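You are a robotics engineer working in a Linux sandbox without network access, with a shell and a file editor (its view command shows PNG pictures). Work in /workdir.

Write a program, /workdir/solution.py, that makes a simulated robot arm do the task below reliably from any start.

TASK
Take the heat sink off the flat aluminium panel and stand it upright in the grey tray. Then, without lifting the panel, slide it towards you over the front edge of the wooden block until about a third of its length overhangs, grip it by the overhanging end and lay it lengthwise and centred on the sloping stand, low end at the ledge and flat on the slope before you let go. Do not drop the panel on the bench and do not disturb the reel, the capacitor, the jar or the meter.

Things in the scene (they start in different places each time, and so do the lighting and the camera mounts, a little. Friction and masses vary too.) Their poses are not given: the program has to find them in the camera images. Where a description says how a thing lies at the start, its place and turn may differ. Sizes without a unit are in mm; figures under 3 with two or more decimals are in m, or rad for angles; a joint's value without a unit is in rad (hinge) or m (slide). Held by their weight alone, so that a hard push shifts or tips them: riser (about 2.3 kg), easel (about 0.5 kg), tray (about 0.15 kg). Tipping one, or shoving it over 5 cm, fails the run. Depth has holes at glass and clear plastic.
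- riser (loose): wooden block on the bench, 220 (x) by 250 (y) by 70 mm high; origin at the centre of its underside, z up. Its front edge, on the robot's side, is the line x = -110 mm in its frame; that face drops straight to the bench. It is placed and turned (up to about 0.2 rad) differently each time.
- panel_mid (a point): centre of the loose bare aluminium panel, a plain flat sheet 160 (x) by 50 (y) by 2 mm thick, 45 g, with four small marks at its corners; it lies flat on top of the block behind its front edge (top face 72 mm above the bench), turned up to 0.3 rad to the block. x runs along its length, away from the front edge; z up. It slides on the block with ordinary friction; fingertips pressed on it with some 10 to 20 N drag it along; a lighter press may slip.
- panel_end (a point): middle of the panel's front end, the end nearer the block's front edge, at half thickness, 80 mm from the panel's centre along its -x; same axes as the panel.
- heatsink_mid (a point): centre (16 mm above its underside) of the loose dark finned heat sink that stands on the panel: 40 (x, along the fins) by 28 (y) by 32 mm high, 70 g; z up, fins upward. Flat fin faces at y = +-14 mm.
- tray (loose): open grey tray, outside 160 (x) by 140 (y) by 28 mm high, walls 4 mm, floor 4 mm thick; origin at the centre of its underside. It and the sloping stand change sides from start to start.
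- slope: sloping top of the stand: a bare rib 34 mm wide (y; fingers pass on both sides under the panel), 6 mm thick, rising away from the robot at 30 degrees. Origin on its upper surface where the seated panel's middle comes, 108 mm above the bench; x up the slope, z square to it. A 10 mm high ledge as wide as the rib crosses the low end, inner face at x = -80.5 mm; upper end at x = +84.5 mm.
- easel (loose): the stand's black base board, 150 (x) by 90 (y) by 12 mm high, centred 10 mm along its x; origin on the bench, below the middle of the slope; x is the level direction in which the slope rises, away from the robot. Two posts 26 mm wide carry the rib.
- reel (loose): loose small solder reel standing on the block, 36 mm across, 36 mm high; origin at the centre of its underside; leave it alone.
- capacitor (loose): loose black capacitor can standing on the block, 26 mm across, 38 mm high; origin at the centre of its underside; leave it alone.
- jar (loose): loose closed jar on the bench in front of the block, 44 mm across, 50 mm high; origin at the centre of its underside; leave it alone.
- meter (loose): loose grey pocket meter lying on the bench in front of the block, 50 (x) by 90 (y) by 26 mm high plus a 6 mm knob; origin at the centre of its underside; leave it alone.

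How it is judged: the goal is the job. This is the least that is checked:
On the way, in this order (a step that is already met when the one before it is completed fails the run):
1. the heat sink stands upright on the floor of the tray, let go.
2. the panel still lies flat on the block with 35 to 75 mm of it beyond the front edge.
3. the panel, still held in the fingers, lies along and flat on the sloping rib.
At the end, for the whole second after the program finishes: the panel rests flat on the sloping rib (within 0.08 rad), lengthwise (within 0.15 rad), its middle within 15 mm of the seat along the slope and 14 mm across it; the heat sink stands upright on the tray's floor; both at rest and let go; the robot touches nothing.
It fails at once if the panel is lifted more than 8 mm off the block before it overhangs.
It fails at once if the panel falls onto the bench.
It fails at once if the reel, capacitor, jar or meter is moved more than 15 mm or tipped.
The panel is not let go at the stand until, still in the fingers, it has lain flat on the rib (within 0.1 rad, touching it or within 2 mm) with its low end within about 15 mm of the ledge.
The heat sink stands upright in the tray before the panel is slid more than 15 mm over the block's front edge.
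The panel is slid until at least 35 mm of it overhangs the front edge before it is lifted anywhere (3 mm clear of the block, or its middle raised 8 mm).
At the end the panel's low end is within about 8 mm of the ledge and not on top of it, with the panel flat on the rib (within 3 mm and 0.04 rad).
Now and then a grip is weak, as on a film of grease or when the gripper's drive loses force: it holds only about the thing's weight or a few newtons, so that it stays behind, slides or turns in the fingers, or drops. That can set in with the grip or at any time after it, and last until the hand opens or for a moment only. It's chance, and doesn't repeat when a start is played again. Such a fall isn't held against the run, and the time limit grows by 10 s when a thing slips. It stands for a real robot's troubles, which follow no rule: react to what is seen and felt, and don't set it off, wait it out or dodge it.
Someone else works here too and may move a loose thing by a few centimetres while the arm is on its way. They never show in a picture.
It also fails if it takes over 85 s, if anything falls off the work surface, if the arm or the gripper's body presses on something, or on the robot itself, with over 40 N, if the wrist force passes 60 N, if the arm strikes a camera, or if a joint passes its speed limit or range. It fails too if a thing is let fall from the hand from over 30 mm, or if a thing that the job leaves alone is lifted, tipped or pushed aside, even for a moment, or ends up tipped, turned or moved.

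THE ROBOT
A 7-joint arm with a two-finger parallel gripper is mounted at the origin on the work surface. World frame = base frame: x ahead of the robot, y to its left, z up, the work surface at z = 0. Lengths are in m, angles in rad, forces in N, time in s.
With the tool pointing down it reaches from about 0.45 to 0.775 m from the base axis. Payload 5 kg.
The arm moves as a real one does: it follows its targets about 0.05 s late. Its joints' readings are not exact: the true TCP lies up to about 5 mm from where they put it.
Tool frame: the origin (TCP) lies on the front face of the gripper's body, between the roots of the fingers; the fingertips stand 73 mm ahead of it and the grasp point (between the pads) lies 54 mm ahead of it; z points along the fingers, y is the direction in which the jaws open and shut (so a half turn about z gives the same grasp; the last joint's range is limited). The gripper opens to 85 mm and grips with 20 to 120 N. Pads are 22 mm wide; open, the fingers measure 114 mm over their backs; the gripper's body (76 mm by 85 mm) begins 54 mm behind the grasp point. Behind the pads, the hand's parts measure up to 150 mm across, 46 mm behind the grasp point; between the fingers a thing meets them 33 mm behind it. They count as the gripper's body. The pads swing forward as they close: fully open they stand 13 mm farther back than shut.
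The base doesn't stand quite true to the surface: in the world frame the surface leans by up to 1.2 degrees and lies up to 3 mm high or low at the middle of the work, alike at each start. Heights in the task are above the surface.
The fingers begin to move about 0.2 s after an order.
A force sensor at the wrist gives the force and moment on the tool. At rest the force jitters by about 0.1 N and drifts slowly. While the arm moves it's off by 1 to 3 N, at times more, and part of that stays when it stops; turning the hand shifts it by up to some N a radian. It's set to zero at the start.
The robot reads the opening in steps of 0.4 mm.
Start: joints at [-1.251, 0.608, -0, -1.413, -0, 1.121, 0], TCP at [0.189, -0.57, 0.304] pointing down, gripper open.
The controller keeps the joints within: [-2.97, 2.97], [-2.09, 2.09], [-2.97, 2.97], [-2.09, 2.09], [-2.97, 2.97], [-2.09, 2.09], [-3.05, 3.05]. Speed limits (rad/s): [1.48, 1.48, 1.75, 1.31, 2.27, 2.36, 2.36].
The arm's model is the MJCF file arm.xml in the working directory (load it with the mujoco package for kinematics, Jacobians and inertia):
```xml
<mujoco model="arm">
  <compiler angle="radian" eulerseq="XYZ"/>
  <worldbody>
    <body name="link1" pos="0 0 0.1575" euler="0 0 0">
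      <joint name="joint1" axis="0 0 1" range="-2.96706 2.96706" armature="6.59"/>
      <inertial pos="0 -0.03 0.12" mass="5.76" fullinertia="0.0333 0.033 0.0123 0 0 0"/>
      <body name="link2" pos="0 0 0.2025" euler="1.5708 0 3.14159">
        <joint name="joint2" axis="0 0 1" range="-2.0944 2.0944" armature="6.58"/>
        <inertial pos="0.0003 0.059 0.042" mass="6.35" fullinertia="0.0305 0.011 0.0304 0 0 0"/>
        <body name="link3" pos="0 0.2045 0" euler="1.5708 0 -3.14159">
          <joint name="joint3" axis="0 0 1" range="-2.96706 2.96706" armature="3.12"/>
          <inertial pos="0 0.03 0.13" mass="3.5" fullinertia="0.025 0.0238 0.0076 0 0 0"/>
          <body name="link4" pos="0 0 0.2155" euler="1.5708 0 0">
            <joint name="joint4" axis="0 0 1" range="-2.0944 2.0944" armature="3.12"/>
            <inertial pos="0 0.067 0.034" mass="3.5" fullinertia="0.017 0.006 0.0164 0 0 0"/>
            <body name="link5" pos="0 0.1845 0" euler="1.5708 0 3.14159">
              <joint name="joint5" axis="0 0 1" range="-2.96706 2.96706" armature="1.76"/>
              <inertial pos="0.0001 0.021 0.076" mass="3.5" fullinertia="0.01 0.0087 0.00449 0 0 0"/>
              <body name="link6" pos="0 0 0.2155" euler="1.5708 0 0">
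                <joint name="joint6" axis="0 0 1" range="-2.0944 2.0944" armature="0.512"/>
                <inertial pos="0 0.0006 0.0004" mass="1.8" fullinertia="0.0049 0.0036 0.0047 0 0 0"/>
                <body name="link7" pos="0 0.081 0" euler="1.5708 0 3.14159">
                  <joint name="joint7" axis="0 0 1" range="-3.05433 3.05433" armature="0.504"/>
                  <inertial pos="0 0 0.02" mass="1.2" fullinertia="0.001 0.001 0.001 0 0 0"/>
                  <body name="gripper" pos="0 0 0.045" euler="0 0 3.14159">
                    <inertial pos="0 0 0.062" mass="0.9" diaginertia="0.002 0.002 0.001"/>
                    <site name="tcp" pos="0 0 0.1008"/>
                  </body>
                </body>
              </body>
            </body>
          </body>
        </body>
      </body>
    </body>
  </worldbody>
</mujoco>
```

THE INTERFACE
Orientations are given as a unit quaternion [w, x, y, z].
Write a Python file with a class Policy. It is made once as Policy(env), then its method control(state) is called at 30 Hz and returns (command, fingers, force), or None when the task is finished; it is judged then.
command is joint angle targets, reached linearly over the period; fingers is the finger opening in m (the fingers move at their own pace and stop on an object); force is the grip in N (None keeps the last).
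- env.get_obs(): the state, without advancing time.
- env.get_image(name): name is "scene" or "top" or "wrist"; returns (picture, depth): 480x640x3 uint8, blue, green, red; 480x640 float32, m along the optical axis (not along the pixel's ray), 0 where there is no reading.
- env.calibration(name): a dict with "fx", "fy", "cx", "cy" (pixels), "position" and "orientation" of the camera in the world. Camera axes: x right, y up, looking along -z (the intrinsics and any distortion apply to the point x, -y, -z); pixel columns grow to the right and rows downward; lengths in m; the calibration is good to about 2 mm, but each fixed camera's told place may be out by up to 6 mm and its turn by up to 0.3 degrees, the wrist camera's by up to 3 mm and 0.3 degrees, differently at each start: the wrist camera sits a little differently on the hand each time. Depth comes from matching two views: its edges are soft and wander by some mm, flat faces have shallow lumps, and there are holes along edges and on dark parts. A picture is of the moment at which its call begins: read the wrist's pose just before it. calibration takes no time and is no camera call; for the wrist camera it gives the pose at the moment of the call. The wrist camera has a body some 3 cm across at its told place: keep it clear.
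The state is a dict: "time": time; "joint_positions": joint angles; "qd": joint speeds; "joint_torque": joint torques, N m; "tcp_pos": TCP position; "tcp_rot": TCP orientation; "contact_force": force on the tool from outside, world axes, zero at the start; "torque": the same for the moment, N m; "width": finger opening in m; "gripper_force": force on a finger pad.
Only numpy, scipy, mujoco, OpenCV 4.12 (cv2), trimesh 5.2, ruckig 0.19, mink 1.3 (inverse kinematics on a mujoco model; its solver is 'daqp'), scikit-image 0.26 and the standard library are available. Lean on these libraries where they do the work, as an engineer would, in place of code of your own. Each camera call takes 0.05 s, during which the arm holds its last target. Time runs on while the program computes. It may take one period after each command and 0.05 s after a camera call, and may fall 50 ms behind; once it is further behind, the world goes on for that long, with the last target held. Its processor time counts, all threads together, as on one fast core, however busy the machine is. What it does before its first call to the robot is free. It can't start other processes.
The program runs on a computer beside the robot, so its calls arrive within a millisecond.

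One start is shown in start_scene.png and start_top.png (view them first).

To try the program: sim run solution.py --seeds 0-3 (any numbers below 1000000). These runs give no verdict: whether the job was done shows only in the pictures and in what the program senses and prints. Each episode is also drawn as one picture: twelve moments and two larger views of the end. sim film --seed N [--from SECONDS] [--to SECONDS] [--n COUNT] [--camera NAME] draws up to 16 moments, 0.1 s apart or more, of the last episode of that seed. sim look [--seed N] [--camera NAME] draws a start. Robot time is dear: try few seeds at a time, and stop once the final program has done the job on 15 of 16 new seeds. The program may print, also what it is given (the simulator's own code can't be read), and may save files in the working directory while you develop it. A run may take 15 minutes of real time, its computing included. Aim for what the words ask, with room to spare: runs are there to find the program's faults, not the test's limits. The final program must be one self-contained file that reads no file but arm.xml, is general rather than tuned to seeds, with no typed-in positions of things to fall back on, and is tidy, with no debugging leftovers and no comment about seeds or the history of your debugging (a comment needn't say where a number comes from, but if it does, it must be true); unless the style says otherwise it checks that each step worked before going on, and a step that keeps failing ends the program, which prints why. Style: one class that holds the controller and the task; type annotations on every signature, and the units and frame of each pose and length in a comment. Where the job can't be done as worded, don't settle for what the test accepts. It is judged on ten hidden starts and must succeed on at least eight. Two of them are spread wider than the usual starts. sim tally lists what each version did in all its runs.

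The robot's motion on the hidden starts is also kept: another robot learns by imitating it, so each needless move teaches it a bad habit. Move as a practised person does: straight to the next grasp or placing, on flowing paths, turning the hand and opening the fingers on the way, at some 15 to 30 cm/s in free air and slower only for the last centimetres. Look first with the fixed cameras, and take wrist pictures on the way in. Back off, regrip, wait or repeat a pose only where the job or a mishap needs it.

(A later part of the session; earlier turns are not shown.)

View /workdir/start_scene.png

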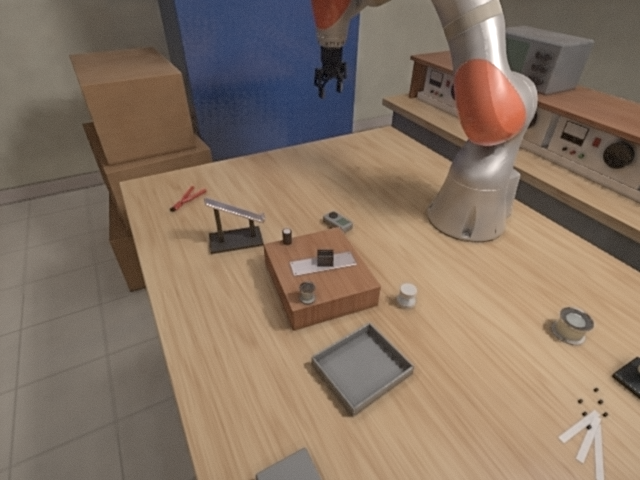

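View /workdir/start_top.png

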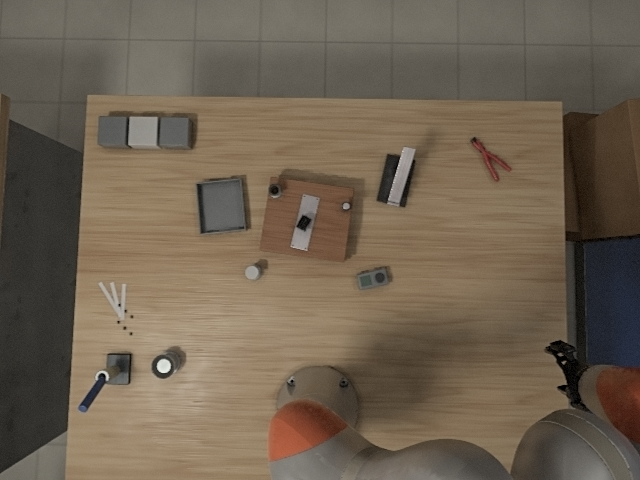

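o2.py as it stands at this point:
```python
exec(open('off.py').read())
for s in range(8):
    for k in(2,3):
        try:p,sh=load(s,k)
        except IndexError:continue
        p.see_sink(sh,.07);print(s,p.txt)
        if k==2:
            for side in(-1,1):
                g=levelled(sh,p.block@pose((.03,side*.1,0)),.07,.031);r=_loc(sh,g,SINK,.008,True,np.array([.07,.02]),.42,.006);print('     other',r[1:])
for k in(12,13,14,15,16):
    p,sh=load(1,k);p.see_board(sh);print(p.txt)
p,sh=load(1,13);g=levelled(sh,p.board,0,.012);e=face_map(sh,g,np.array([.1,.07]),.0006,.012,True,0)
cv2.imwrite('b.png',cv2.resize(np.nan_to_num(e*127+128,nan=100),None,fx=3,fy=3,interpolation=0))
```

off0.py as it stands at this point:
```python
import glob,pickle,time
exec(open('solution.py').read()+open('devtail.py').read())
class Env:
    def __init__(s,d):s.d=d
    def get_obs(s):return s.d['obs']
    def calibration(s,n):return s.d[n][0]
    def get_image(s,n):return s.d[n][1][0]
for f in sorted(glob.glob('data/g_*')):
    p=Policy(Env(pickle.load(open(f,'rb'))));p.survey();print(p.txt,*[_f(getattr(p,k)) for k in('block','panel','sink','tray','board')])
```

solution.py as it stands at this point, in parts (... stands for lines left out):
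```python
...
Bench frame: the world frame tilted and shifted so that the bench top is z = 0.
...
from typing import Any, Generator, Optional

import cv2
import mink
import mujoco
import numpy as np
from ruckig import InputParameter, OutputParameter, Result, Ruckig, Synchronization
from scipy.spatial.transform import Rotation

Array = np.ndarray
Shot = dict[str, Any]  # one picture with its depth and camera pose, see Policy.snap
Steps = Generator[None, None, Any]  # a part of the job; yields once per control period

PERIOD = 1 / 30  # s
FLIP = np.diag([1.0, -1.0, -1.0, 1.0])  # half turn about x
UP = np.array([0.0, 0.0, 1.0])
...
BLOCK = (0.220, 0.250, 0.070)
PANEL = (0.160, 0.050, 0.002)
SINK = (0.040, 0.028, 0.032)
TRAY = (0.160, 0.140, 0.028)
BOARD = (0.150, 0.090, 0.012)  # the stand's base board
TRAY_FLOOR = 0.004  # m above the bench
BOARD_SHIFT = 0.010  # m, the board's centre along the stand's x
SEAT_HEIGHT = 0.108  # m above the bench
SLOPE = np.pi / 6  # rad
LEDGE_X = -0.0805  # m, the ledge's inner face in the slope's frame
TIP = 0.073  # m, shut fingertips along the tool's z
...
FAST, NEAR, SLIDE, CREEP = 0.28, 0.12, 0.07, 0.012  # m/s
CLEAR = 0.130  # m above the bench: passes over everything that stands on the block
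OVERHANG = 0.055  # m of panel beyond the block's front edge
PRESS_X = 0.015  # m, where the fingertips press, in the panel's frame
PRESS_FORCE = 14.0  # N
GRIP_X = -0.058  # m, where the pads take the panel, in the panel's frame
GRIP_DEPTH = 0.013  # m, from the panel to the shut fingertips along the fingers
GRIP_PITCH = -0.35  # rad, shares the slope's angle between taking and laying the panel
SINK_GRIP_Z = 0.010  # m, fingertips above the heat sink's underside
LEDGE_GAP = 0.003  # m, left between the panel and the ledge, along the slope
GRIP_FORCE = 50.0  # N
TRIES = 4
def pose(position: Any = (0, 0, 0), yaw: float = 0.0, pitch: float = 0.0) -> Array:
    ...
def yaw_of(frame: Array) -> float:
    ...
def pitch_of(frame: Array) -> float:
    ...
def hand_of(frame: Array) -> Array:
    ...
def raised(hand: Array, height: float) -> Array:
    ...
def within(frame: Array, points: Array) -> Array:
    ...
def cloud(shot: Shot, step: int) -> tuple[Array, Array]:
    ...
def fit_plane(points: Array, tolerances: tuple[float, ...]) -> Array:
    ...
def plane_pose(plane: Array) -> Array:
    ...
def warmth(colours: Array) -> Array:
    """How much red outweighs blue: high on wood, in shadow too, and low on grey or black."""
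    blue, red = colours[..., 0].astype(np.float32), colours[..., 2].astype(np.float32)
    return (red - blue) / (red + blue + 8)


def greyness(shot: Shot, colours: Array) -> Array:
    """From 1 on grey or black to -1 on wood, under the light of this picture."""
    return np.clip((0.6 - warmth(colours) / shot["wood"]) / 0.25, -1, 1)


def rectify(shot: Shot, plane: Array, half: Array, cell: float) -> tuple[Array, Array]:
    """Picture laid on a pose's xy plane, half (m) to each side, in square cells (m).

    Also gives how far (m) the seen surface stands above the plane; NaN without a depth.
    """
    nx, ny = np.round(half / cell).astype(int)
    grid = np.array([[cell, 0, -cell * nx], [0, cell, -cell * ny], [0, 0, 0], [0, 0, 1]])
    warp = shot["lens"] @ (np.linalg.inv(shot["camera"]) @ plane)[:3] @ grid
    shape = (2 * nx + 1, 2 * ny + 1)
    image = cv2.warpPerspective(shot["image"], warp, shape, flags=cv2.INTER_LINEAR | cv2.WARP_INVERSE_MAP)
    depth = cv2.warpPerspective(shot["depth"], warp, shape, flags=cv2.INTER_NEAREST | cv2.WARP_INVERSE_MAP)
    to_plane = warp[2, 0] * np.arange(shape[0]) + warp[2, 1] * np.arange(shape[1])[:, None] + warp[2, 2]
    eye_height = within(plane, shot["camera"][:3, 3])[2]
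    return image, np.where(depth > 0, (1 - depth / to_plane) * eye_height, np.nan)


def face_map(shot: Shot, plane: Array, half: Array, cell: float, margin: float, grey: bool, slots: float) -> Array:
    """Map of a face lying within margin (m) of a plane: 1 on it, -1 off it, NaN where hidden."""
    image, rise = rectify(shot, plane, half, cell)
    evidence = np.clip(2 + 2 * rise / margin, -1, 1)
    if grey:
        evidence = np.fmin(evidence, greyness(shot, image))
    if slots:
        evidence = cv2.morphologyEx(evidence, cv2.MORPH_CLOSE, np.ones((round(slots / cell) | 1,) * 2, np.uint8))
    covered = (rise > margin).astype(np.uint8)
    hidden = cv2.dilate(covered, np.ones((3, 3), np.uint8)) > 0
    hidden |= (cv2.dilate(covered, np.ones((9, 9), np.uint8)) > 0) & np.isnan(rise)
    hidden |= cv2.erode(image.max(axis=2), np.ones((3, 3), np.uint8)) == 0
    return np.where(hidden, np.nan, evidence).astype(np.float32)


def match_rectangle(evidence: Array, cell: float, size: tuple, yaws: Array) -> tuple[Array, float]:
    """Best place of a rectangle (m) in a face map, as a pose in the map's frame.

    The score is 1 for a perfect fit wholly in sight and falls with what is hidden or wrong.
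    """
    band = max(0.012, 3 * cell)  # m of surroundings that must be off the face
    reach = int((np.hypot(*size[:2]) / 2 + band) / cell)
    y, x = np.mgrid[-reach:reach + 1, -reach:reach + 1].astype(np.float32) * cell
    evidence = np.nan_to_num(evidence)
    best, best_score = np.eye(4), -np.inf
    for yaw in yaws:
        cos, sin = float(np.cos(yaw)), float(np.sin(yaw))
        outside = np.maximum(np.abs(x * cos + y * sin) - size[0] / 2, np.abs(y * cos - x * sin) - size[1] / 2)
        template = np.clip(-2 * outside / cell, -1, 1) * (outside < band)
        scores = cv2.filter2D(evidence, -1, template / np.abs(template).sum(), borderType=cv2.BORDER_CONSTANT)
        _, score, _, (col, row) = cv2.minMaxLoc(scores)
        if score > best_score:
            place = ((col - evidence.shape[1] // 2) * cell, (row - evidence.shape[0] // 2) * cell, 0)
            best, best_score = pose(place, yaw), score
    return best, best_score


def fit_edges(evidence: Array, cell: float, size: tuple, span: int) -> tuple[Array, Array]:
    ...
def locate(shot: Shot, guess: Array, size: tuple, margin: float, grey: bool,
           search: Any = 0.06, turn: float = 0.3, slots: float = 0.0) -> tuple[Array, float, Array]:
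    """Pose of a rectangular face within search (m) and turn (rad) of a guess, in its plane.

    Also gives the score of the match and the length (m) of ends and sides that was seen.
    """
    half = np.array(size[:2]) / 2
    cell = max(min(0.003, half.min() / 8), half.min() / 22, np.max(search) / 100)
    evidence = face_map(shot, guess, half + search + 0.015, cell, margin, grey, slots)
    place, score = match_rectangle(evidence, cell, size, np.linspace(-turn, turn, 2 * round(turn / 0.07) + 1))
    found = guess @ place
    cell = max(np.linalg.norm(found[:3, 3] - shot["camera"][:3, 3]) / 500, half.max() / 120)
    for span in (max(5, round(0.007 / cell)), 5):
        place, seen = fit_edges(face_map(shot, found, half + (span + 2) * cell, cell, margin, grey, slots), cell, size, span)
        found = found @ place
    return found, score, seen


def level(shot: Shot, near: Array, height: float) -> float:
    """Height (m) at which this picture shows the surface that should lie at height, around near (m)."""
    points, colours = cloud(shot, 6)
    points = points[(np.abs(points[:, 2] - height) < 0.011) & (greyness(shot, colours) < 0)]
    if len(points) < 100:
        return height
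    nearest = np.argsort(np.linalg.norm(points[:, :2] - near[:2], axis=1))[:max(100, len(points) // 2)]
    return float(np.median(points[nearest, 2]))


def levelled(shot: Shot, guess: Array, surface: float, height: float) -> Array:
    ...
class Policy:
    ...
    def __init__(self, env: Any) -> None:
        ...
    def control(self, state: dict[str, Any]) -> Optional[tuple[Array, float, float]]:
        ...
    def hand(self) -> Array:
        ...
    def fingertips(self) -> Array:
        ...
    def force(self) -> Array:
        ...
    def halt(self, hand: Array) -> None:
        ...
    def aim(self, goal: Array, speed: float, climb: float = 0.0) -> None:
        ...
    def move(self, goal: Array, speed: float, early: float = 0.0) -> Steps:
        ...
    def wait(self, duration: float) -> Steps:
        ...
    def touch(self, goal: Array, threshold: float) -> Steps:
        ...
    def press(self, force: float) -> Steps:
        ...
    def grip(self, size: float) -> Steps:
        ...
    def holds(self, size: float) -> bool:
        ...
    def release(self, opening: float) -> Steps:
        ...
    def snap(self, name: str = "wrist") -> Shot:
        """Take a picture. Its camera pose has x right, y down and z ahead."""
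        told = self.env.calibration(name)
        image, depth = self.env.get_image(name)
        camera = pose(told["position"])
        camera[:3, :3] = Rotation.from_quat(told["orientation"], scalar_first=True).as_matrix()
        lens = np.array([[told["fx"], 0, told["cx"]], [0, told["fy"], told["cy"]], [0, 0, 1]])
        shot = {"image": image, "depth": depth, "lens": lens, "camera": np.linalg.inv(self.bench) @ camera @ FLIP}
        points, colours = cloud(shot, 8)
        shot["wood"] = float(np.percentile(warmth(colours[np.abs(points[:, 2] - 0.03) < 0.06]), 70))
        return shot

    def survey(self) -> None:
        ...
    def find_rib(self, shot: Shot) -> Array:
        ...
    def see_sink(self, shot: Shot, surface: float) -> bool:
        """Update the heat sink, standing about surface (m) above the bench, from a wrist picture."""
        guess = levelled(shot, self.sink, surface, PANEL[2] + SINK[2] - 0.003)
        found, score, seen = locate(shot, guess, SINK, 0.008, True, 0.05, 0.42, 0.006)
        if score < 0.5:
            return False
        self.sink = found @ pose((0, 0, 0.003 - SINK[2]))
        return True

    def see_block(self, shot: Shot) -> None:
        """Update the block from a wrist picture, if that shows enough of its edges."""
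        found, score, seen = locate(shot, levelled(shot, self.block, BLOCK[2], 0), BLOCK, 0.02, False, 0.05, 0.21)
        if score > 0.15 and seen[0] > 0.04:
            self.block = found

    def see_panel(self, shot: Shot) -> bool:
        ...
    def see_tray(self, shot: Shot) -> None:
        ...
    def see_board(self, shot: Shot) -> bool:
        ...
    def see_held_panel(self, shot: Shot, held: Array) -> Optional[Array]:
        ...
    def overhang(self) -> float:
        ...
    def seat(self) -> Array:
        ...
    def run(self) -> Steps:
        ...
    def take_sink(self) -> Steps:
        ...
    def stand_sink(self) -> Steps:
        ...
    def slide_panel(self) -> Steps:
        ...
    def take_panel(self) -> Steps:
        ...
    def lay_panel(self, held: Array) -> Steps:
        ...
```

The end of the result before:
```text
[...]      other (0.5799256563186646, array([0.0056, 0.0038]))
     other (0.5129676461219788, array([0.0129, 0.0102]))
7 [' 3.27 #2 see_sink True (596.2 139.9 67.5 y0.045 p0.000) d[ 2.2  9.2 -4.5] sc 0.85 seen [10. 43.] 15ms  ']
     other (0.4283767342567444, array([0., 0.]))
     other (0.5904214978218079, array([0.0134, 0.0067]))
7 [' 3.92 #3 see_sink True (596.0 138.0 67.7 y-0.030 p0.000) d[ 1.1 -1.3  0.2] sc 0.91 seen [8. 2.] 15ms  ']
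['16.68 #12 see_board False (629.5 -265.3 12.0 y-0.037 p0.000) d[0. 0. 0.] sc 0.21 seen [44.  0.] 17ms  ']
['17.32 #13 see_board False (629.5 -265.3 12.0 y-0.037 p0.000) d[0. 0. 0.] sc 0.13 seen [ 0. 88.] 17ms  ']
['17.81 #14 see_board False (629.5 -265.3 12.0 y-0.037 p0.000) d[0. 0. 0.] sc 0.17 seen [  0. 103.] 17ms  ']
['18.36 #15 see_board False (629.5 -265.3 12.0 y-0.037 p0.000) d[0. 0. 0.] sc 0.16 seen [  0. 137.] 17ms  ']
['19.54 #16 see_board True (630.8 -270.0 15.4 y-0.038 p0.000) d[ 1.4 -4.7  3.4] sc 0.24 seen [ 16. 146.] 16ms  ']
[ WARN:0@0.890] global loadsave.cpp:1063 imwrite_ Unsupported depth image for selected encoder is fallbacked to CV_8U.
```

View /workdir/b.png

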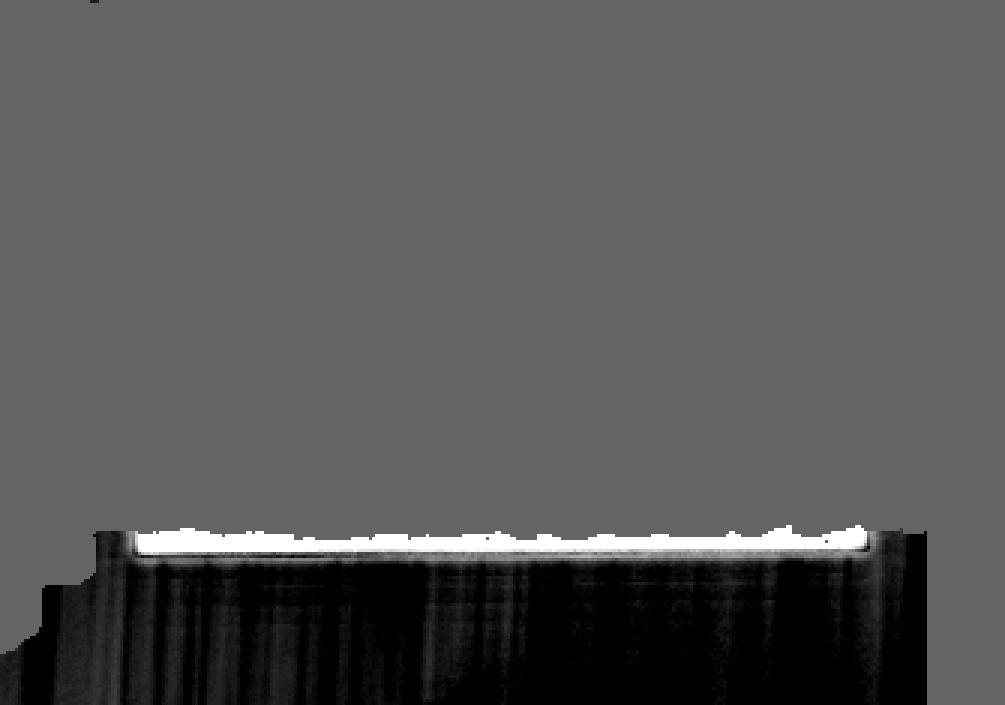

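```bash
cd /workdir; cat > o3.py <<'E'
exec(open('off.py').read())
def st(im,k=None):
    c=im.reshape(-1,3) if k is None else im[k]
    return 'w%s V%s'%(np.round(np.percentile(warmth(c),[5,50,95]),2),np.percentile(c.max(1),[5,50,95]).astype(int))
for s in range(8):
    p,sh=load(s,2);p.see_sink(sh,.07);p.see_panel(sh);P,c=cloud(sh,4)
    print(s,'bench',st(c,abs(P[:,2])<.008),'block',st(c,abs(P[:,2]-.069)<.004),'panel',st(rectify(sh,p.panel@pose((.06,0,0)),np.array([.015,.02]),.001)[0]),'sink',st(rectify(sh,p.sink@pose((0,0,.03)),np.array([.018,.012]),.0005)[0]))
    p,sh=load(s,0);P,c=cloud(sh,4);p2=load(s,2)[0]
    print('  top bench',st(c,(abs(P[:,2])<.02)&(P[:,0]>.3)),'tray',st(rectify(sh,p2.tray,np.array([.06,.05]),.003)[0]),'board',st(rectify(sh,p2.board@pose((0,-.025*np.sign(p2.board[1,3]),0)),np.array([.06,.012]),.003)[0]))
E
python o3.py
```

```text
0 bench w[0.17 0.2  0.23] V[111 168 183] block w[0.   0.25 0.29] V[101 145 193] panel w[0.   0.01 0.01] V[140 191 207] sink w[-0.08 -0.03  0.  ] V[  7  35 176]
  top bench w[0.17 0.2  0.23] V[108 147 170] tray w[0. 0. 0.] V[108 116 120] board w[0.02 0.02 0.06] V[40 57 65]
1 bench w[0.16 0.18 0.22] V[119 179 197] block w[0.19 0.24 0.26] V[108 145 157] panel w[-0.01 -0.01  0.  ] V[125 160 174] sink w[-0.03 -0.01  0.02] V[ 39  54 139]
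  top bench w[0.17 0.21 0.24] V[102 148 167] tray w[-0.01 -0.    0.  ] V[ 90  99 101] board w[0.02 0.03 0.05] V[46 57 63]
2 bench w[-0.    0.2   0.23] V[123 178 193] block w[-0.01  0.26  0.3 ] V[107 154 166] panel w[-0.01 -0.01 -0.01] V[135 160 175] sink w[-0.12 -0.05 -0.01] V[  2  44 133]
  top bench w[0.17 0.21 0.25] V[ 96 137 166] tray w[0.01 0.01 0.02] V[ 72 100 104] board w[0.01 0.02 0.06] V[30 41 46]
3 bench w[0.14 0.19 0.23] V[110 179 205] block w[-0.01  0.22  0.25] V[ 99 142 181] panel w[-0.01 -0.01 -0.  ] V[158 182 203] sink w[-0.1  -0.03 -0.01] V[  5  34 139]
  top bench w[0.15 0.2  0.24] V[ 88 141 166] tray w[0.   0.01 0.01] V[103 111 117] board w[0.01 0.02 0.06] V[34 45 50]
4 bench w[0.16 0.19 0.22] V[117 162 208] block w[0.   0.2  0.24] V[107 152 205] panel w[-0.01  0.    0.  ] V[ 42 144 173] sink w[-0.02 -0.01  0.  ] V[ 37  48 114]
  top bench w[0.17 0.21 0.25] V[ 94 134 158] tray w[0.   0.   0.01] V[85 95 98] board w[0.02 0.03 0.06] V[30 51 66]
5 bench w[0.14 0.18 0.21] V[ 97 173 196] block w[-0.01  0.22  0.25] V[100 148 179] panel w[-0.01 -0.01 -0.01] V[117 164 178] sink w[-0.08 -0.03 -0.01] V[  4  32 147]
  top bench w[0.12 0.18 0.21] V[ 85 133 157] tray w[-0.01  0.    0.01] V[72 84 86] board w[0.   0.01 0.04] V[26 44 62]
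6 bench w[0.16 0.18 0.21] V[131 177 204] block w[-0.    0.26  0.3 ] V[111 143 178] panel w[-0. -0.  0.] V[160 170 182] sink w[-0.04 -0.02 -0.  ] V[ 26  48 178]
  top bench w[0.06 0.2  0.23] V[ 96 138 158] tray w[0.02 0.02 0.03] V[73 80 85] board w[0.08 0.09 0.11] V[55 61 67]
7 bench w[0.18 0.2  0.24] V[146 179 189] block w[-0.02  0.22  0.26] V[115 143 178] panel w[-0.03 -0.02 -0.01] V[ 74 178 189] sink w[-0.08 -0.05 -0.02] V[21 37 97]
  top bench w[0.17 0.21 0.25] V[ 91 142 164] tray w[-0.01 -0.01 -0.01] V[77 91 94] board w[0.01 0.02 0.05] V[44 51 56]
```

```bash
cd /workdir; python - <<'E'
s=open('solution.py').read()
def rep(a,b,n=1):
    global s
    assert s.count(a)>=1,a
    s=s.replace(a,b)
rep("(red + blue + 8)","(red + blue + 30)")
rep('np.clip((0.6 - warmth(colours) / shot["wood"]) / 0.25, -1, 1)','''np.clip((0.45 - warmth(colours) / shot["wood"]) / 0.2, -1, 1)


def darkness(shot: Shot, colours: Array) -> Array:
    """From 1 on black to -1 on anything light, under the light of this picture."""
    return np.clip((0.55 - colours.max(axis=-1) / shot["light"]) / 0.12, -1, 1)''')
rep('''    if slots:
''','''    if slots:
        evidence = np.minimum(evidence, darkness(shot, image))
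''')
rep('''        shot["wood"] = float(np.percentile(warmth(colours[np.abs(points[:, 2] - 0.03) < 0.06]), 70))
''','''        colours = colours[np.abs(points[:, 2] - 0.03) < 0.06]
        shot["wood"] = float(np.percentile(warmth(colours), 70))
        shot["light"] = float(np.percentile(colours.max(axis=1), 70))
''')
open('solution.py','w').write(s)
E
cat >> off.py <<'E'
_load=load
def load(seed,k):
    p,sh=_load(seed,k);P,c=cloud(sh,8);c=c[abs(P[:,2]-.03)<.06];sh['wood']=float(np.percentile(warmth(c),70));sh['light']=float(np.percentile(c.max(1),70));return p,sh
E
python o2.py 2>&1; python off0.py | cut -c1-130 | grep -v ID
```

```text
[ WARN:0@1.030] global loadsave.cpp:1063 imwrite_ Unsupported depth image for selected encoder is fallbacked to CV_8U.
0 [' 2.87 #2 see_sink True (592.5 8.5 70.6 y-0.249 p0.000) d[-5.6  1.8 -1.4] sc 0.80 seen [14. 65.] 19ms  ']
     other (0.44199657440185547, array([0.0029, 0.0029]))
     other (0.5359708666801453, array([0.0122, 0.0106]))
1 [' 2.94 #2 see_sink True (701.9 -45.8 74.5 y0.189 p0.000) d[ 4.5 -3.1  2.5] sc 0.53 seen [ 0. 24.] 20ms  ']
     other (0.3570328652858734, array([0., 0.]))
     other (0.4844943881034851, array([0.001, 0.001]))
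1 [' 3.52 #3 see_sink True (705.2 -46.5 74.3 y0.071 p0.000) d[ 2.7 -1.4 -0.2] sc 0.72 seen [ 6. 11.] 20ms  ']
2 [' 3.05 #2 see_sink True (643.5 30.2 71.8 y0.008 p0.000) d[ 0.5  2.9 -0.2] sc 0.74 seen [12. 33.] 19ms  ']
     other (0.4674769937992096, array([0.0016, 0.    ]))
     other (0.5191331505775452, array([0.0069, 0.0089]))
2 [' 3.67 #3 see_sink True (637.2 29.3 71.8 y0.029 p0.000) d[ 1.1 -1.  -0. ] sc 0.86 seen [0. 0.] 17ms  ']
3 [' 3.14 #2 see_sink True (707.4 26.0 71.7 y-0.373 p0.000) d[ 2.2  8.2 -0.3] sc 0.79 seen [12. 37.] 18ms  ']
     other (0.34242507815361023, array([0.0065, 0.0014]))
     other (0.34271329641342163, array([0., 0.]))
4 [' 3.04 #2 see_sink True (622.6 64.7 67.6 y0.256 p0.000) d[ 5.6  5.5 -4.4] sc 0.85 seen [15. 67.] 17ms  ']
     other (0.4010014533996582, array([0.    , 0.0005]))
     other (0.4975492060184479, array([0.0076, 0.0052]))
4 [' 3.73 #3 see_sink True (625.1 64.4 67.8 y0.248 p0.000) d[ 3.2 -0.4  0.2] sc 0.69 seen [19.  0.] 17ms  ']
5 [' 3.14 #2 see_sink True (717.7 28.7 69.0 y-0.107 p0.000) d[ 3.2  3.  -3. ] sc 0.81 seen [ 6. 61.] 16ms  ']
     other (0.5467516183853149, array([0.0068, 0.0122]))
     other (0.4642156958580017, array([0.   , 0.001]))
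5 [' 3.79 #3 see_sink True (716.9 28.2 69.0 y-0.111 p0.000) d[ 0.6 -1.5 -0.1] sc 0.82 seen [0. 3.] 17ms  ']
6 [' 3.10 #2 see_sink True (597.4 93.7 71.3 y-0.230 p0.000) d[ 0.2  4.7 -0.7] sc 0.82 seen [10. 75.] 17ms  ']
     other (0.49819526076316833, array([0.0056, 0.0028]))
     other (0.4278724789619446, array([0.0016, 0.0189]))
7 [' 3.27 #2 see_sink True (596.2 139.2 67.5 y0.037 p0.000) d[ 2.1  8.6 -4.5] sc 0.82 seen [29. 73.] 17ms  ']
     other (0.42903152108192444, array([0., 0.]))
     other (0.569293200969696, array([0.0087, 0.0072]))
7 [' 3.92 #3 see_sink True (595.4 138.5 67.7 y0.026 p0.000) d[ 0.6 -0.8  0.2] sc 0.93 seen [0. 0.] 18ms  ']
['16.68 #12 see_board False (629.5 -265.3 12.0 y-0.037 p0.000) d[0. 0. 0.] sc 0.21 seen [45.  0.] 18ms  ']
['17.32 #13 see_board False (629.5 -265.3 12.0 y-0.037 p0.000) d[0. 0. 0.] sc 0.13 seen [ 0. 87.] 17ms  ']
['17.81 #14 see_board False (629.5 -265.3 12.0 y-0.037 p0.000) d[0. 0. 0.] sc 0.17 seen [  0. 103.] 17ms  ']
['18.36 #15 see_board False (629.5 -265.3 12.0 y-0.037 p0.000) d[0. 0. 0.] sc 0.16 seen [ 0. 98.] 16ms  ']
['19.54 #16 see_board True (631.7 -270.8 15.4 y-0.037 p0.000) d[ 2.2 -5.5  3.4] sc 0.24 seen [ 14. 144.] 17ms  ']
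[' 0.00 #1 survey None   sc 0.92 seen [260. 206.] sc 0.84 seen [ 83. 235.] sc 0.87 seen [249. 290.] 241ms  '] (678.7 11.5 70.0 y0.
[' 0.00 #1 survey None   sc 0.92 seen [259. 185.] sc 0.90 seen [ 77. 271.] sc 0.88 seen [244. 288.] 413ms  '] (614.9 31.2 70.0 y-0
[' 0.00 #1 survey None   sc 0.93 seen [259. 173.] sc 0.85 seen [ 79. 272.] sc 0.93 seen [257. 298.] 438ms  '] (597.4 -1.7 70.0 y-0
[' 0.00 #1 survey None   sc 0.92 seen [255.  95.] sc 0.81 seen [ 83. 250.] sc 0.92 seen [256. 292.] 449ms  '] (675.9 -35.8 70.0 y0
[' 0.00 #1 survey None   sc 0.92 seen [257. 153.] sc 0.88 seen [ 80. 266.] sc 0.92 seen [254. 290.] 462ms  '] (567.7 124.7 70.0 y-
[' 0.00 #1 survey None   sc 0.91 seen [209. 197.] sc 0.89 seen [ 82. 276.] sc 0.92 seen [254. 298.] 473ms  '] (569.5 49.4 70.0 y-0
[' 0.00 #1 survey None   sc 0.92 seen [295. 130.] sc 0.85 seen [ 82. 259.] sc 0.93 seen [257. 301.] 460ms  '] (680.2 17.5 70.0 y-0
[' 0.00 #1 survey None   sc 0.93 seen [215. 193.] sc 0.78 seen [ 76. 227.] sc 0.88 seen [243. 269.] 479ms  '] (575.3 76.0 70.0 y-0
```

```bash
cd /workdir; python - <<'E'
s=open('solution.py').read()
def rep(a,b,n=1):
    global s
    assert s.count(a)>=1,a
    s=s.replace(a,b)
a=s.index("    if slots:");b=s.index("    covered = (rise")
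s=s[:a]+s[b:]
rep(", slots: float) -> Array",") -> Array");rep(", slots: float = 0.0","");rep("grey, slots)","grey)")
a=s.index("def darkness");b=s.index("def rectify")
s=s[:a]+s[b:]
rep("max(min(0.003, half.min() / 8), half","max(0.003, half")
rep("from scipy.spatial.transform","from scipy.optimize import least_squares\nfrom scipy.spatial.transform")
rep('''def level(shot''','''def project(shot: Shot, points: Array) -> Array:
    """Pixels (column, row) at which points (m) appear."""
    pixels = within(shot["camera"], points) @ shot["lens"].T
    return pixels[..., :2] / pixels[..., 2:]


def dark_boxes(shot: Shot, base: float, size: tuple) -> list[tuple[float, Array]]:
    """Fit a box (m) standing at height base (m) to the outline of each dark, raised thing.

    Gives each one's misfit (m) and the pose of its underside.
    """
    lens, camera, depth = shot["lens"], shot["camera"], shot["depth"]
    slant = camera[2, :3] @ np.linalg.inv(lens)
    height = camera[2, 3] - base + depth * (slant[0] * np.arange(640) + slant[1] * np.arange(480)[:, None] + slant[2])
    square = np.ones((5, 5), np.uint8)
    hidden = cv2.dilate(((height > size[2] + 0.012) & (depth > 0)).astype(np.uint8), square, iterations=3)
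    hidden[[0, -1]] = hidden[:, [0, -1]] = 1
    dark = cv2.cvtColor(shot["image"], cv2.COLOR_BGR2GRAY) < 0.55 * shot["light"]
    mask = (dark & (height > 0.003) & (hidden == 0)).astype(np.uint8)
    mask = cv2.morphologyEx(cv2.morphologyEx(mask, cv2.MORPH_CLOSE, square, iterations=2), cv2.MORPH_OPEN, square)
    hidden = cv2.dilate(hidden, square)
    angles = np.linspace(0, 2 * np.pi, 32, endpoint=False)
    directions = np.array([np.cos(angles), np.sin(angles)])
    corners = np.array([(x, y, z) for x in (-0.5, 0.5) for y in (-0.5, 0.5) for z in (0, 1)]) * size
    scale = (camera[2, 3] - base - size[2] / 2) / lens[0, 0]  # m per pixel
    boxes = []
    for contour in cv2.findContours(mask, cv2.RETR_EXTERNAL, cv2.CHAIN_APPROX_SIMPLE)[0]:
        outline = cv2.convexHull(contour)[:, 0]
        extremes = outline[np.argmax(outline @ directions, axis=0)]
        free = directions[:, hidden[extremes[:, 1], extremes[:, 0]] == 0]
        if not 0.5 < cv2.contourArea(outline) * scale**2 / (size[0] * size[1]) < 3 or free.shape[1] < 16:
            continue
        extent = (outline @ free).max(axis=0) + 0.5

        def misfit(place: Array) -> Array:
            """Gaps (m) between the outline and the box at (x, y, yaw) in each free direction."""
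            cos, sin = np.cos(place[2]), np.sin(place[2])
            points = corners @ [[cos, sin, 0], [-sin, cos, 0], [0, 0, 1]] + [place[0], place[1], base]
            return ((project(shot, points) @ free).max(axis=0) - extent) * scale

        ray = camera[:3, :3] @ np.linalg.solve(lens, [*outline.mean(axis=0), 1])
        centre = camera[:3, 3] + ray * (base + size[2] / 2 - camera[2, 3]) / ray[2]
        yaw = min(np.linspace(-1.5, 1.5, 13), key=lambda turn: np.std(misfit([*centre[:2], turn])))
        fit = least_squares(misfit, [*centre[:2], yaw], x_scale=[0.02, 0.02, 1], method="lm", xtol=1e-4)
        boxes.append((float(np.sqrt(np.mean(fit.fun**2))), pose((*fit.x[:2], base), fit.x[2])))
    return boxes


def level(shot''')
a=s.index("        guess = levelled(shot, self.sink");b=s.index("    def see_block")
s=s[:a]+'''        boxes = dark_boxes(shot, level(shot, self.sink[:3, 3], surface) + PANEL[2], SINK)
        misfit, found = min(boxes, key=lambda box: box[0], default=(np.inf, self.sink))
        if misfit > 0.002:
            return False
        self.sink = found
        return True

'''+s[b:]
open('solution.py','w').write(s)
E
cat >> devtail.py <<'E'
_db=dark_boxes
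def dark_boxes(*a):
    r=_db(*a); _last.append(' '.join('%.2f@%s'%(m*1000,np.round(T[:2,3]*1000)) for m,T in r)); return r
E
cat > o2.py <<'E'
exec(open('off.py').read())
for s in range(8):
    for k in(2,3):
        try:p,sh=load(s,k)
        except IndexError:continue
        p.see_sink(sh,.07);print(s,p.txt)
p,sh=load(1,6);print(dark_boxes(sh,level(sh,p.tray[:3,3],0)+.004,SINK))
p,sh=load(1,13);g=levelled(sh,p.board,0,.012);print(_loc(sh,g,BOARD,.012,True));e=face_map(sh,g,np.array([.1,.07]),.0006,.012,True);print(e[187:195,20:50].round(1))
E
python o2.py
```

```text
0 [' 2.87 #2 see_sink False (598.1 6.7 72.0 y-0.280 p0.000) d[0. 0. 0.] 3.87@[595. 105.] 2.80@[595.   9.] 8.54@[ 610. -109.] 20ms  ']
1 [' 2.94 #2 see_sink False (697.4 -42.7 72.0 y0.159 p0.000) d[0. 0. 0.] 10.21@[667.  58.] 2.94@[706. -45.] 3.06@[ 785. -127.] 10ms  ']
1 [' 3.52 #3 see_sink False (702.5 -45.1 74.5 y0.145 p0.000) d[0. 0. 0.] 2.75@[706. -47.] 7ms  ']
2 [' 3.05 #2 see_sink False (642.9 27.4 72.0 y0.119 p0.000) d[0. 0. 0.] 8.33@[596. -67.] 2.83@[642.  30.] 5.42@[648. 131.] 10ms  ']
2 [' 3.67 #3 see_sink True (637.8 29.4 71.8 y0.006 p0.000) d[ 1.7 -0.9 -0. ] 0.55@[638.  29.] 4.70@[648. 130.] 8ms  ']
3 [' 3.14 #2 see_sink False (705.3 17.8 72.0 y-0.303 p0.000) d[0. 0. 0.] 2.42@[709.  25.] 10.72@[753. 118.] 4.99@[758. -86.] 10ms  ']
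4 [' 3.04 #2 see_sink True (623.5 65.1 67.6 y0.240 p0.000) d[ 6.6  6.  -4.4] 9.60@[580. -52.] 1.19@[623.  65.] 5.08@[661. 142.] 11ms  ']
4 [' 3.73 #3 see_sink False (621.9 64.8 67.6 y0.261 p0.000) d[0. 0. 0.] 2.33@[626.  63.] 7.29@[659. 144.] 8ms  ']
5 [' 3.14 #2 see_sink False (714.5 25.7 72.0 y-0.158 p0.000) d[0. 0. 0.] 2.03@[719.  29.] 5.35@[721. -89.] 8ms  ']
5 [' 3.79 #3 see_sink False (716.3 29.7 69.0 y-0.120 p-0.000) d[0. 0. 0.] 2.18@[719.  27.] 7ms  ']
6 [' 3.10 #2 see_sink False (597.1 89.0 72.0 y-0.317 p0.000) d[0. 0. 0.] 3.90@[561. 183.] 2.11@[599.  94.] 9.22@[626. -24.] 9ms  ']
7 [' 3.27 #2 see_sink True (596.3 138.7 67.5 y0.054 p0.000) d[ 2.2  8.1 -4.5] 5.63@[564. 237.] 1.32@[596. 139.] 8ms  ']
7 [' 3.92 #3 see_sink True (596.3 138.6 67.7 y0.026 p0.000) d[ 1.5 -0.6  0.2] 5.07@[563. 236.] 0.42@[596. 139.] 7ms  ']
[(0.0004223620235810182, array([[ 0.9935, -0.1134,  0.    ,  0.635 ],
       [ 0.1134,  0.9935,  0.    ,  0.2622],
       [ 0.    ,  0.    ,  1.    ,  0.0051],
       [ 0.    ,  0.    ,  0.    ,  1.    ]])), (0.0048471546108134825, array([[ 0.9991, -0.0427,  0.    ,  0.6902],
       [ 0.0427,  0.9991,  0.    ,  0.2015],
       [ 0.    ,  0.    ,  1.    ,  0.0051],
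       [ 0.    ,  0.    ,  0.    ,  1.    ]])), (0.03009433131147599, array([[ 0.9986, -0.0532,  0.    ,  0.66  ],
       [ 0.0532,  0.9986,  0.    ,  0.33  ],
       [ 0.    ,  0.    ,  1.    ,  0.0051],
       [ 0.    ,  0.    ,  0.    ,  1.    ]]))]
(array([[ 0.9993,  0.0386,  0.    ,  0.5693],
       [-0.0386,  0.9993,  0.    , -0.2681],
       [ 0.    ,  0.    ,  1.    ,  0.0154],
       [ 0.    ,  0.    ,  0.    ,  1.    ]]), 0.1302785575389862, array([0.    , 0.0869]))
[[ nan  nan  nan  nan  nan  nan  nan  nan  nan  nan  nan  nan -1.  -1.  -1.  -1.  -1.  -1.  -1.  -1.  -1.  -1.  -1.  -1.  -1.  -1.  -1.  -1.  -0.8 -0.9]
 [ nan  nan  nan  nan  nan  nan  nan  nan  nan  nan  nan  nan -1.  -1.  -1.  -1.  -1.  -1.  -1.  -1.  -1.  -1.  -1.  -1.  -1.  -1.  -1.  -1.  -1.  -1. ]
 [ nan  nan  nan  nan  nan  nan  nan  nan  nan  nan  nan  nan -1.  -1.  -1.  -1.  -1.  -1.  -1.  -1.  -1.  -1.  -1.  -1.  -1.  -1.  -1.  -1.  -1.  -1. ]
 [ nan  nan  nan  nan  nan  nan  nan  nan  nan  nan  nan  nan -1.  -1.  -1.  -1.  -1.  -1.  -1.  -1.  -1.  -1.  -1.  -1.  -1.  -1.  -1.  -1.  -1.  -1. ]
 [ nan  nan  nan  nan  nan  nan  nan  nan  nan  nan  nan -1.  -1.  -1.  -1.  -1.  -1.  -1.  -1.  -1.  -1.  -1.  -1.  -1.  -1.  -1.  -1.  -1.  -1.  -1. ]
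 [ nan  nan  nan  nan  nan  nan  nan  nan  nan  nan -1.  -1.  -1.  -1.  -1.  -1.  -1.  -1.  -1.  -1.  -1.  -1.  -1.  -1.  -1.  -1.  -1.  -1.  -1.  -1. ]
 [ nan  nan  nan  nan  nan  nan  nan  nan -1.  -1.  -1.  -1.  -1.  -1.  -1.  -1.  -1.  -1.  -1.  -1.  -1.  -1.  -1.  -1.  -1.  -1.  -1.  -1.  -1.  -1. ]
 [ nan  nan  nan  nan  nan  nan  nan -1.  -1.  -1.  -1.  -1.  -1.  -1.  -1.  -1.  -1.  -1.  -1.  -1.  -1.  -1.  -1.  -1.  -1.  -1.  -1.  -1.  -1.  -1. ]]
```

```bash
cd /workdir; cat > o4.py <<'E'
exec(open('off.py').read())
T=[]
_fc=cv2.findContours
for s,k in((0,2),(1,2),(1,3),(2,2),(4,3),(5,3),(3,2),(6,2)):
    p,sh=load(s,k);M=[]
    def fc(m,*a): M.append(m);return _fc(m,*a)
    cv2.findContours=fc
    m,P=min(dark_boxes(sh,level(sh,p.sink[:3,3],.07)+.002,SINK),key=lambda b:b[0])
    c=np.array([(x,y,z) for x in(-.5,.5) for y in(-.5,.5) for z in(0,1)])*SINK@P[:3,:3].T+P[:3,3];u=project(sh,c);x,y=(u.mean(0)-75).astype(int)
    im=cv2.resize(sh['image'][y:y+150,x:x+150],None,fx=3,fy=3,interpolation=0);mk=cv2.resize(M[0][y:y+150,x:x+150],None,fx=3,fy=3,interpolation=0)
    cv2.drawContours(im,_fc(mk,0,1)[0],-1,(0,0,255));cv2.polylines(im,[cv2.convexHull(((u-[x,y])*3+1).astype('i4'))],1,(0,255,0));T.append(im)
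p,sh=load(1,13);g=levelled(sh,p.board,0,.012);e=face_map(sh,g,np.array([.15,.12]),.003,.012,True);print(match_rectangle(e,.003,BOARD,[0]))
e=cv2.cvtColor(cv2.resize(np.nan_to_num(e*127+128,nan=100),(900,450),interpolation=0).astype('u1'),8)
cv2.imwrite('b.png',np.vstack([np.hstack(T[:4]),np.hstack(T[4:]),np.hstack([e,e*0])]))
E
python o4.py
```

View /workdir/b.png

```text
(array([[ 1.   ,  0.   ,  0.   , -0.06 ],
       [ 0.   ,  1.   ,  0.   , -0.003],
       [ 0.   ,  0.   ,  1.   ,  0.   ],
       [ 0.   ,  0.   ,  0.   ,  1.   ]]), 0.1302785575389862)
```

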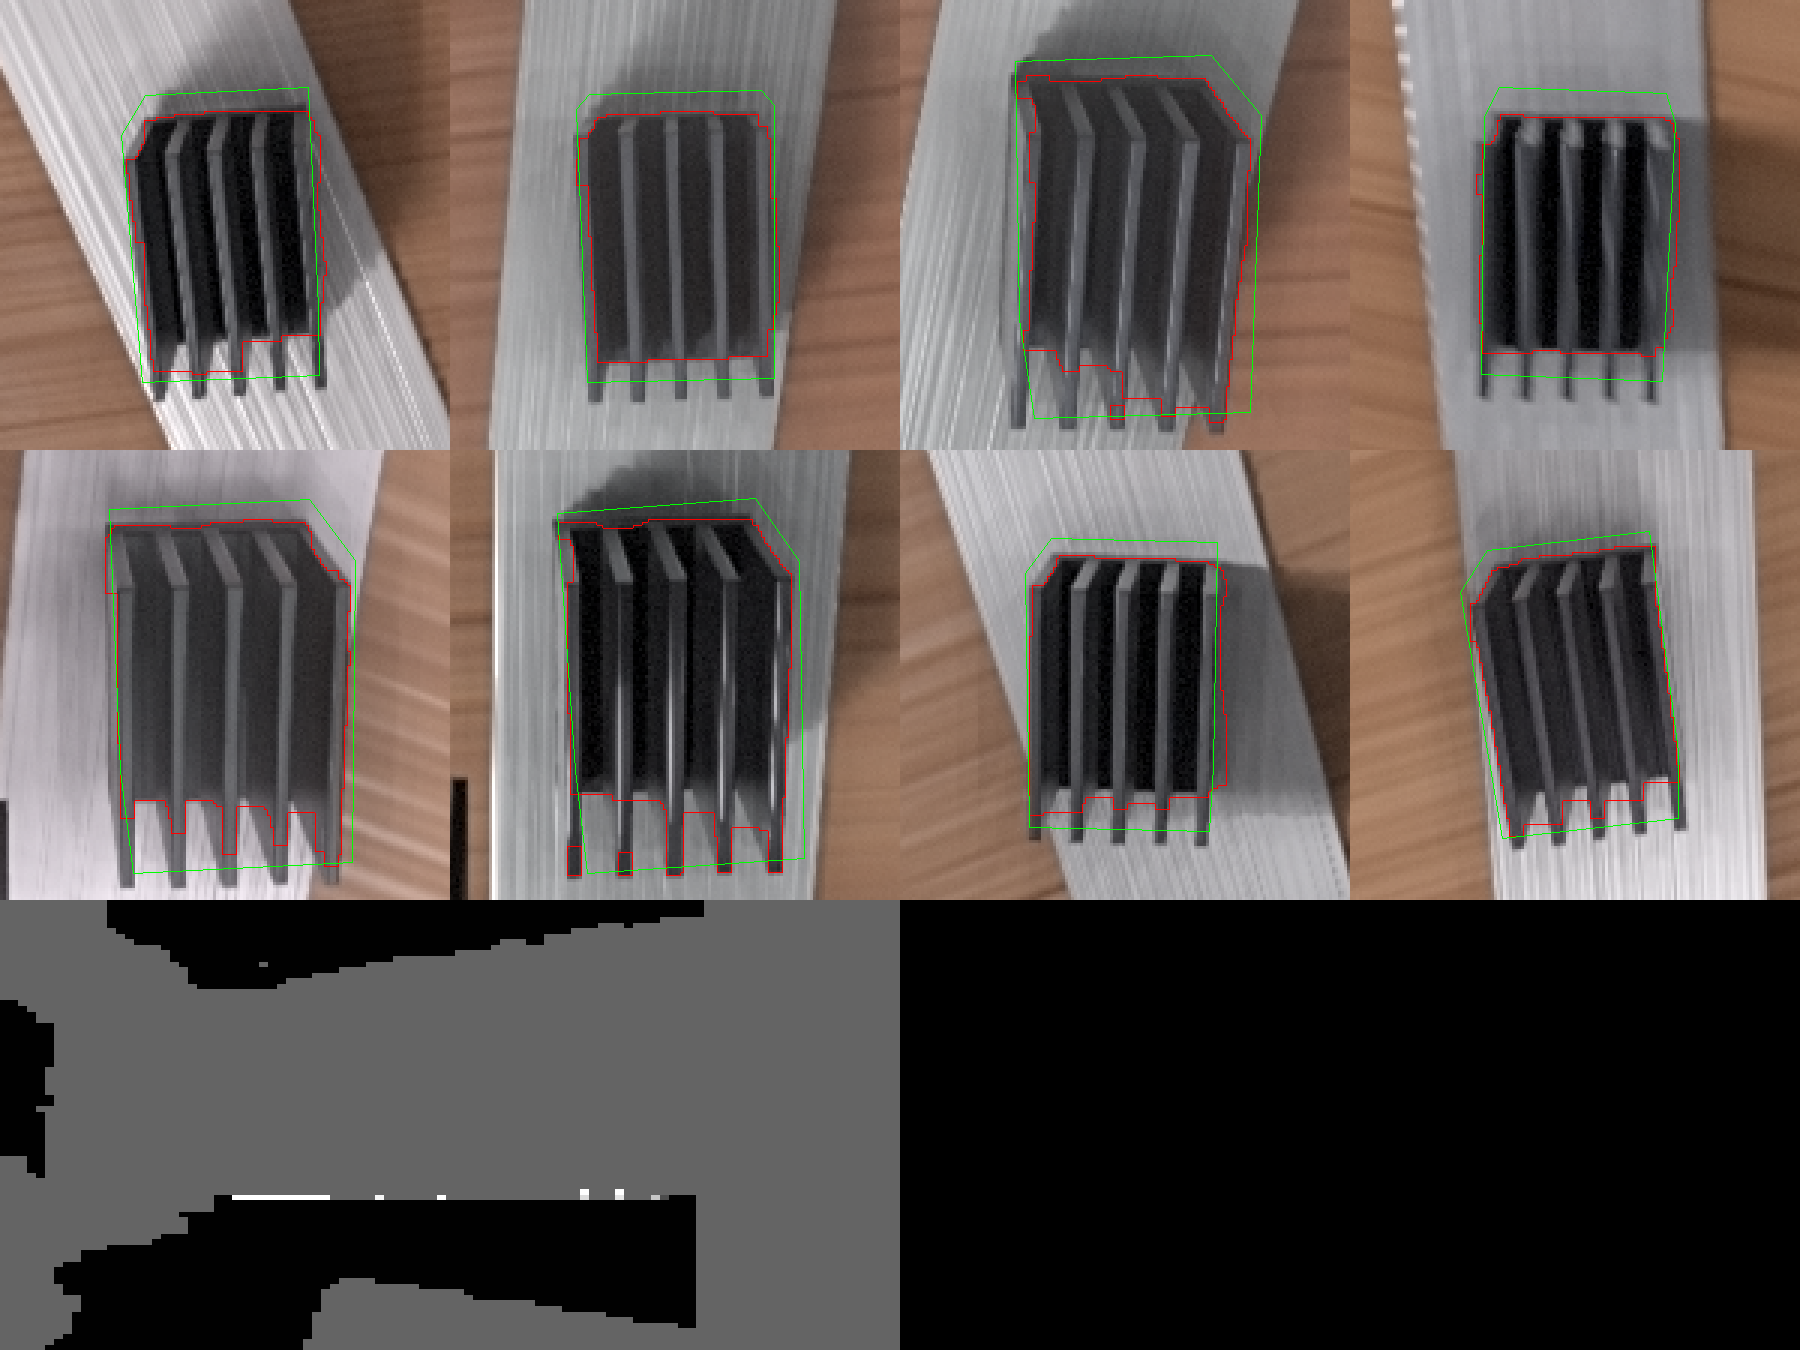

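```bash
cd /workdir; python - <<'E'
s=open('solution.py').read()
def rep(a,b,n=1):
    global s
    assert s.count(a)>=1,a
    s=s.replace(a,b)
a=s.index("    covered = (rise");b=s.index("    return np.where(hidden")
s=s[:a]+'''    pixel = np.linalg.norm(plane[:3, 3] - shot["camera"][:3, 3]) / shot["lens"][0, 0] / cell  # in cells
    covered = rise > margin
    hidden = grown(covered, pixel) | (grown(covered, 4 * pixel) & np.isnan(rise))
    hidden |= grown((image[..., 2] == 0) & np.isnan(rise), 1)
'''+s[b:]
rep('''def rectify(''','''def grown(mask: Array, radius: float) -> Array:
    """The mask widened by radius (cells)."""
    return cv2.dilate(mask.astype(np.uint8), np.ones((2 * round(radius) + 1,) * 2, np.uint8)) > 0


def rectify(''')
rep("np.clip(-2 * outside / cell, -1, 1) * (outside < band)","np.clip(-2 * outside / cell, -0.6, 1) * (outside < band)")
a=s.index("    square = np.ones((5, 5)");b=s.index("    angles = np.linspace")
s=s[:a]+'''    scale = (camera[2, 3] - base - size[2] / 2) / lens[0, 0]  # m per pixel
    height[depth == 0] = np.nan
    hidden = grown(height > size[2] + 0.012, 6)
    hidden[[0, -1]] = hidden[:, [0, -1]] = True
    dark = cv2.cvtColor(shot["image"], cv2.COLOR_BGR2GRAY) < 0.55 * shot["light"]
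    mask = ((dark & (height > 0.004)) | (height > 0.7 * size[2])) & ~hidden
    mask = ~grown(~grown(mask, 0.003 / scale), 0.003 / scale)  # fills the slots between the fins
    hidden = grown(hidden, 2)
'''+s[b:]
rep('''* size
    scale = (camera[2, 3] - base - size[2] / 2) / lens[0, 0]  # m per pixel
''','''* size
''')
rep("cv2.findContours(mask,","cv2.findContours(mask.astype(np.uint8),")
rep("hidden[extremes[:, 1], extremes[:, 0]] == 0","~hidden[extremes[:, 1], extremes[:, 0]]")
open('solution.py','w').write(s)
E
sed -i '$d' o2.py; echo "
for k in(12,13,14,15,16):
    p,sh=load(1,k);p.see_board(sh);print(p.txt)" >> o2.py; python o2.py;  python off0.py | cut -c1-110 | grep -v ID
```

```text
0 [' 2.87 #2 see_sink True (592.3 9.0 70.6 y-0.249 p-0.000) d[-5.8  2.3 -1.4] 5.09@[594. 106.] 0.81@[592.   9.] 9.06@[ 609. -108.] 14ms  ']
1 [' 2.94 #2 see_sink True (703.4 -45.5 74.5 y0.125 p0.000) d[ 6.  -2.8  2.5] 8.44@[664.  62.] 0.82@[703. -45.] 3.01@[ 785. -126.] 9ms  ']
1 [' 3.52 #3 see_sink True (703.3 -45.9 74.3 y0.114 p0.000) d[ 0.7 -0.8 -0.2] 7.62@[663.  61.] 0.84@[703. -46.] 7ms  ']
2 [' 3.05 #2 see_sink True (638.3 29.6 71.8 y0.012 p0.000) d[-4.7  2.2 -0.2] 7.68@[590. -70.] 0.65@[638.  30.] 6.32@[648. 132.] 10ms  ']
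2 [' 3.67 #3 see_sink True (637.7 29.6 71.8 y0.007 p0.000) d[ 1.7 -0.7 -0. ] 0.54@[638.  30.] 5.94@[647. 131.] 7ms  ']
3 [' 3.14 #2 see_sink True (707.3 25.5 71.7 y-0.392 p-0.000) d[ 2.   7.7 -0.3] 1.20@[707.  26.] 8.31@[757. 130.] 4.60@[760. -86.] 9ms  ']
4 [' 3.04 #2 see_sink True (622.7 64.7 67.6 y0.245 p0.000) d[ 5.8  5.5 -4.4] 7.28@[577. -55.] 0.62@[623.  65.] 5.42@[662. 143.] 10ms  ']
4 [' 3.73 #3 see_sink True (623.2 63.5 67.8 y0.249 p0.000) d[ 1.3 -1.4  0.2] 0.55@[623.  63.] 4.80@[661. 140.] 7ms  ']
5 [' 3.14 #2 see_sink True (717.4 28.7 69.0 y-0.118 p-0.000) d[ 2.9  3.  -3. ] 8.03@[692. 121.] 0.66@[717.  29.] 6.06@[720. -88.] 9ms  ']
5 [' 3.79 #3 see_sink True (717.5 28.4 69.0 y-0.111 p-0.000) d[ 1.2 -1.3 -0.1] 6.83@[684. 120.] 0.60@[717.  28.] 7ms  ']
6 [' 3.10 #2 see_sink True (597.3 93.8 71.3 y-0.221 p-0.000) d[ 0.1  4.8 -0.7] 4.48@[562. 185.] 0.50@[597.  94.] 9.57@[626. -25.] 11ms  ']
7 [' 3.27 #2 see_sink True (595.8 139.4 67.5 y0.048 p0.000) d[ 1.8  8.8 -4.5] 5.85@[564. 237.] 0.62@[596. 139.] 12ms  ']
7 [' 3.92 #3 see_sink True (596.6 138.9 67.7 y0.027 p0.000) d[ 1.8 -0.4  0.2] 5.41@[564. 236.] 0.55@[597. 139.] 7ms  ']
[(0.00045221600889132726, array([[ 0.9938, -0.1108,  0.    ,  0.6348],
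       [ 0.1108,  0.9938,  0.    ,  0.2621],
       [ 0.    ,  0.    ,  1.    ,  0.0051],
       [ 0.    ,  0.    ,  0.    ,  1.    ]]))]
['16.68 #12 see_board False (629.5 -265.3 12.0 y-0.037 p0.000) d[0. 0. 0.] sc 0.28 seen [44.  0.] 16ms  ']
['17.32 #13 see_board False (629.5 -265.3 12.0 y-0.037 p0.000) d[0. 0. 0.] sc 0.11 seen [ 2. 81.] 15ms  ']
['17.81 #14 see_board False (629.5 -265.3 12.0 y-0.037 p0.000) d[0. 0. 0.] sc 0.17 seen [  1. 146.] 15ms  ']
['18.36 #15 see_board False (629.5 -265.3 12.0 y-0.037 p0.000) d[0. 0. 0.] sc 0.16 seen [  0. 138.] 14ms  ']
['19.54 #16 see_board True (631.7 -270.8 15.4 y-0.037 p0.000) d[ 2.2 -5.5  3.4] sc 0.23 seen [ 14. 144.] 14ms  ']
[' 0.00 #1 survey None   sc 0.93 seen [260. 206.] sc 0.81 seen [ 83. 235.] sc 0.86 seen [249. 290.] 189ms  '] 
[' 0.00 #1 survey None   sc 0.93 seen [259. 185.] sc 0.89 seen [ 77. 268.] sc 0.87 seen [244. 288.] 429ms  '] 
[' 0.00 #1 survey None   sc 0.93 seen [259. 173.] sc 0.83 seen [ 79. 272.] sc 0.92 seen [257. 298.] 441ms  '] 
[' 0.00 #1 survey None   sc 0.93 seen [255.  95.] sc 0.78 seen [ 83. 250.] sc 0.91 seen [256. 292.] 460ms  '] 
[' 0.00 #1 survey None   sc 0.93 seen [257. 153.] sc 0.87 seen [ 80. 266.] sc 0.92 seen [254. 290.] 423ms  '] 
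[' 0.00 #1 survey None   sc 0.92 seen [209. 197.] sc 0.87 seen [ 82. 271.] sc 0.91 seen [254. 298.] 449ms  '] 
[' 0.00 #1 survey None   sc 0.92 seen [295. 130.] sc 0.83 seen [ 82. 259.] sc 0.93 seen [257. 301.] 444ms  '] 
[' 0.00 #1 survey None   sc 0.94 seen [215. 193.] sc 0.74 seen [ 76. 227.] sc 0.87 seen [243. 269.] 448ms  ']
```

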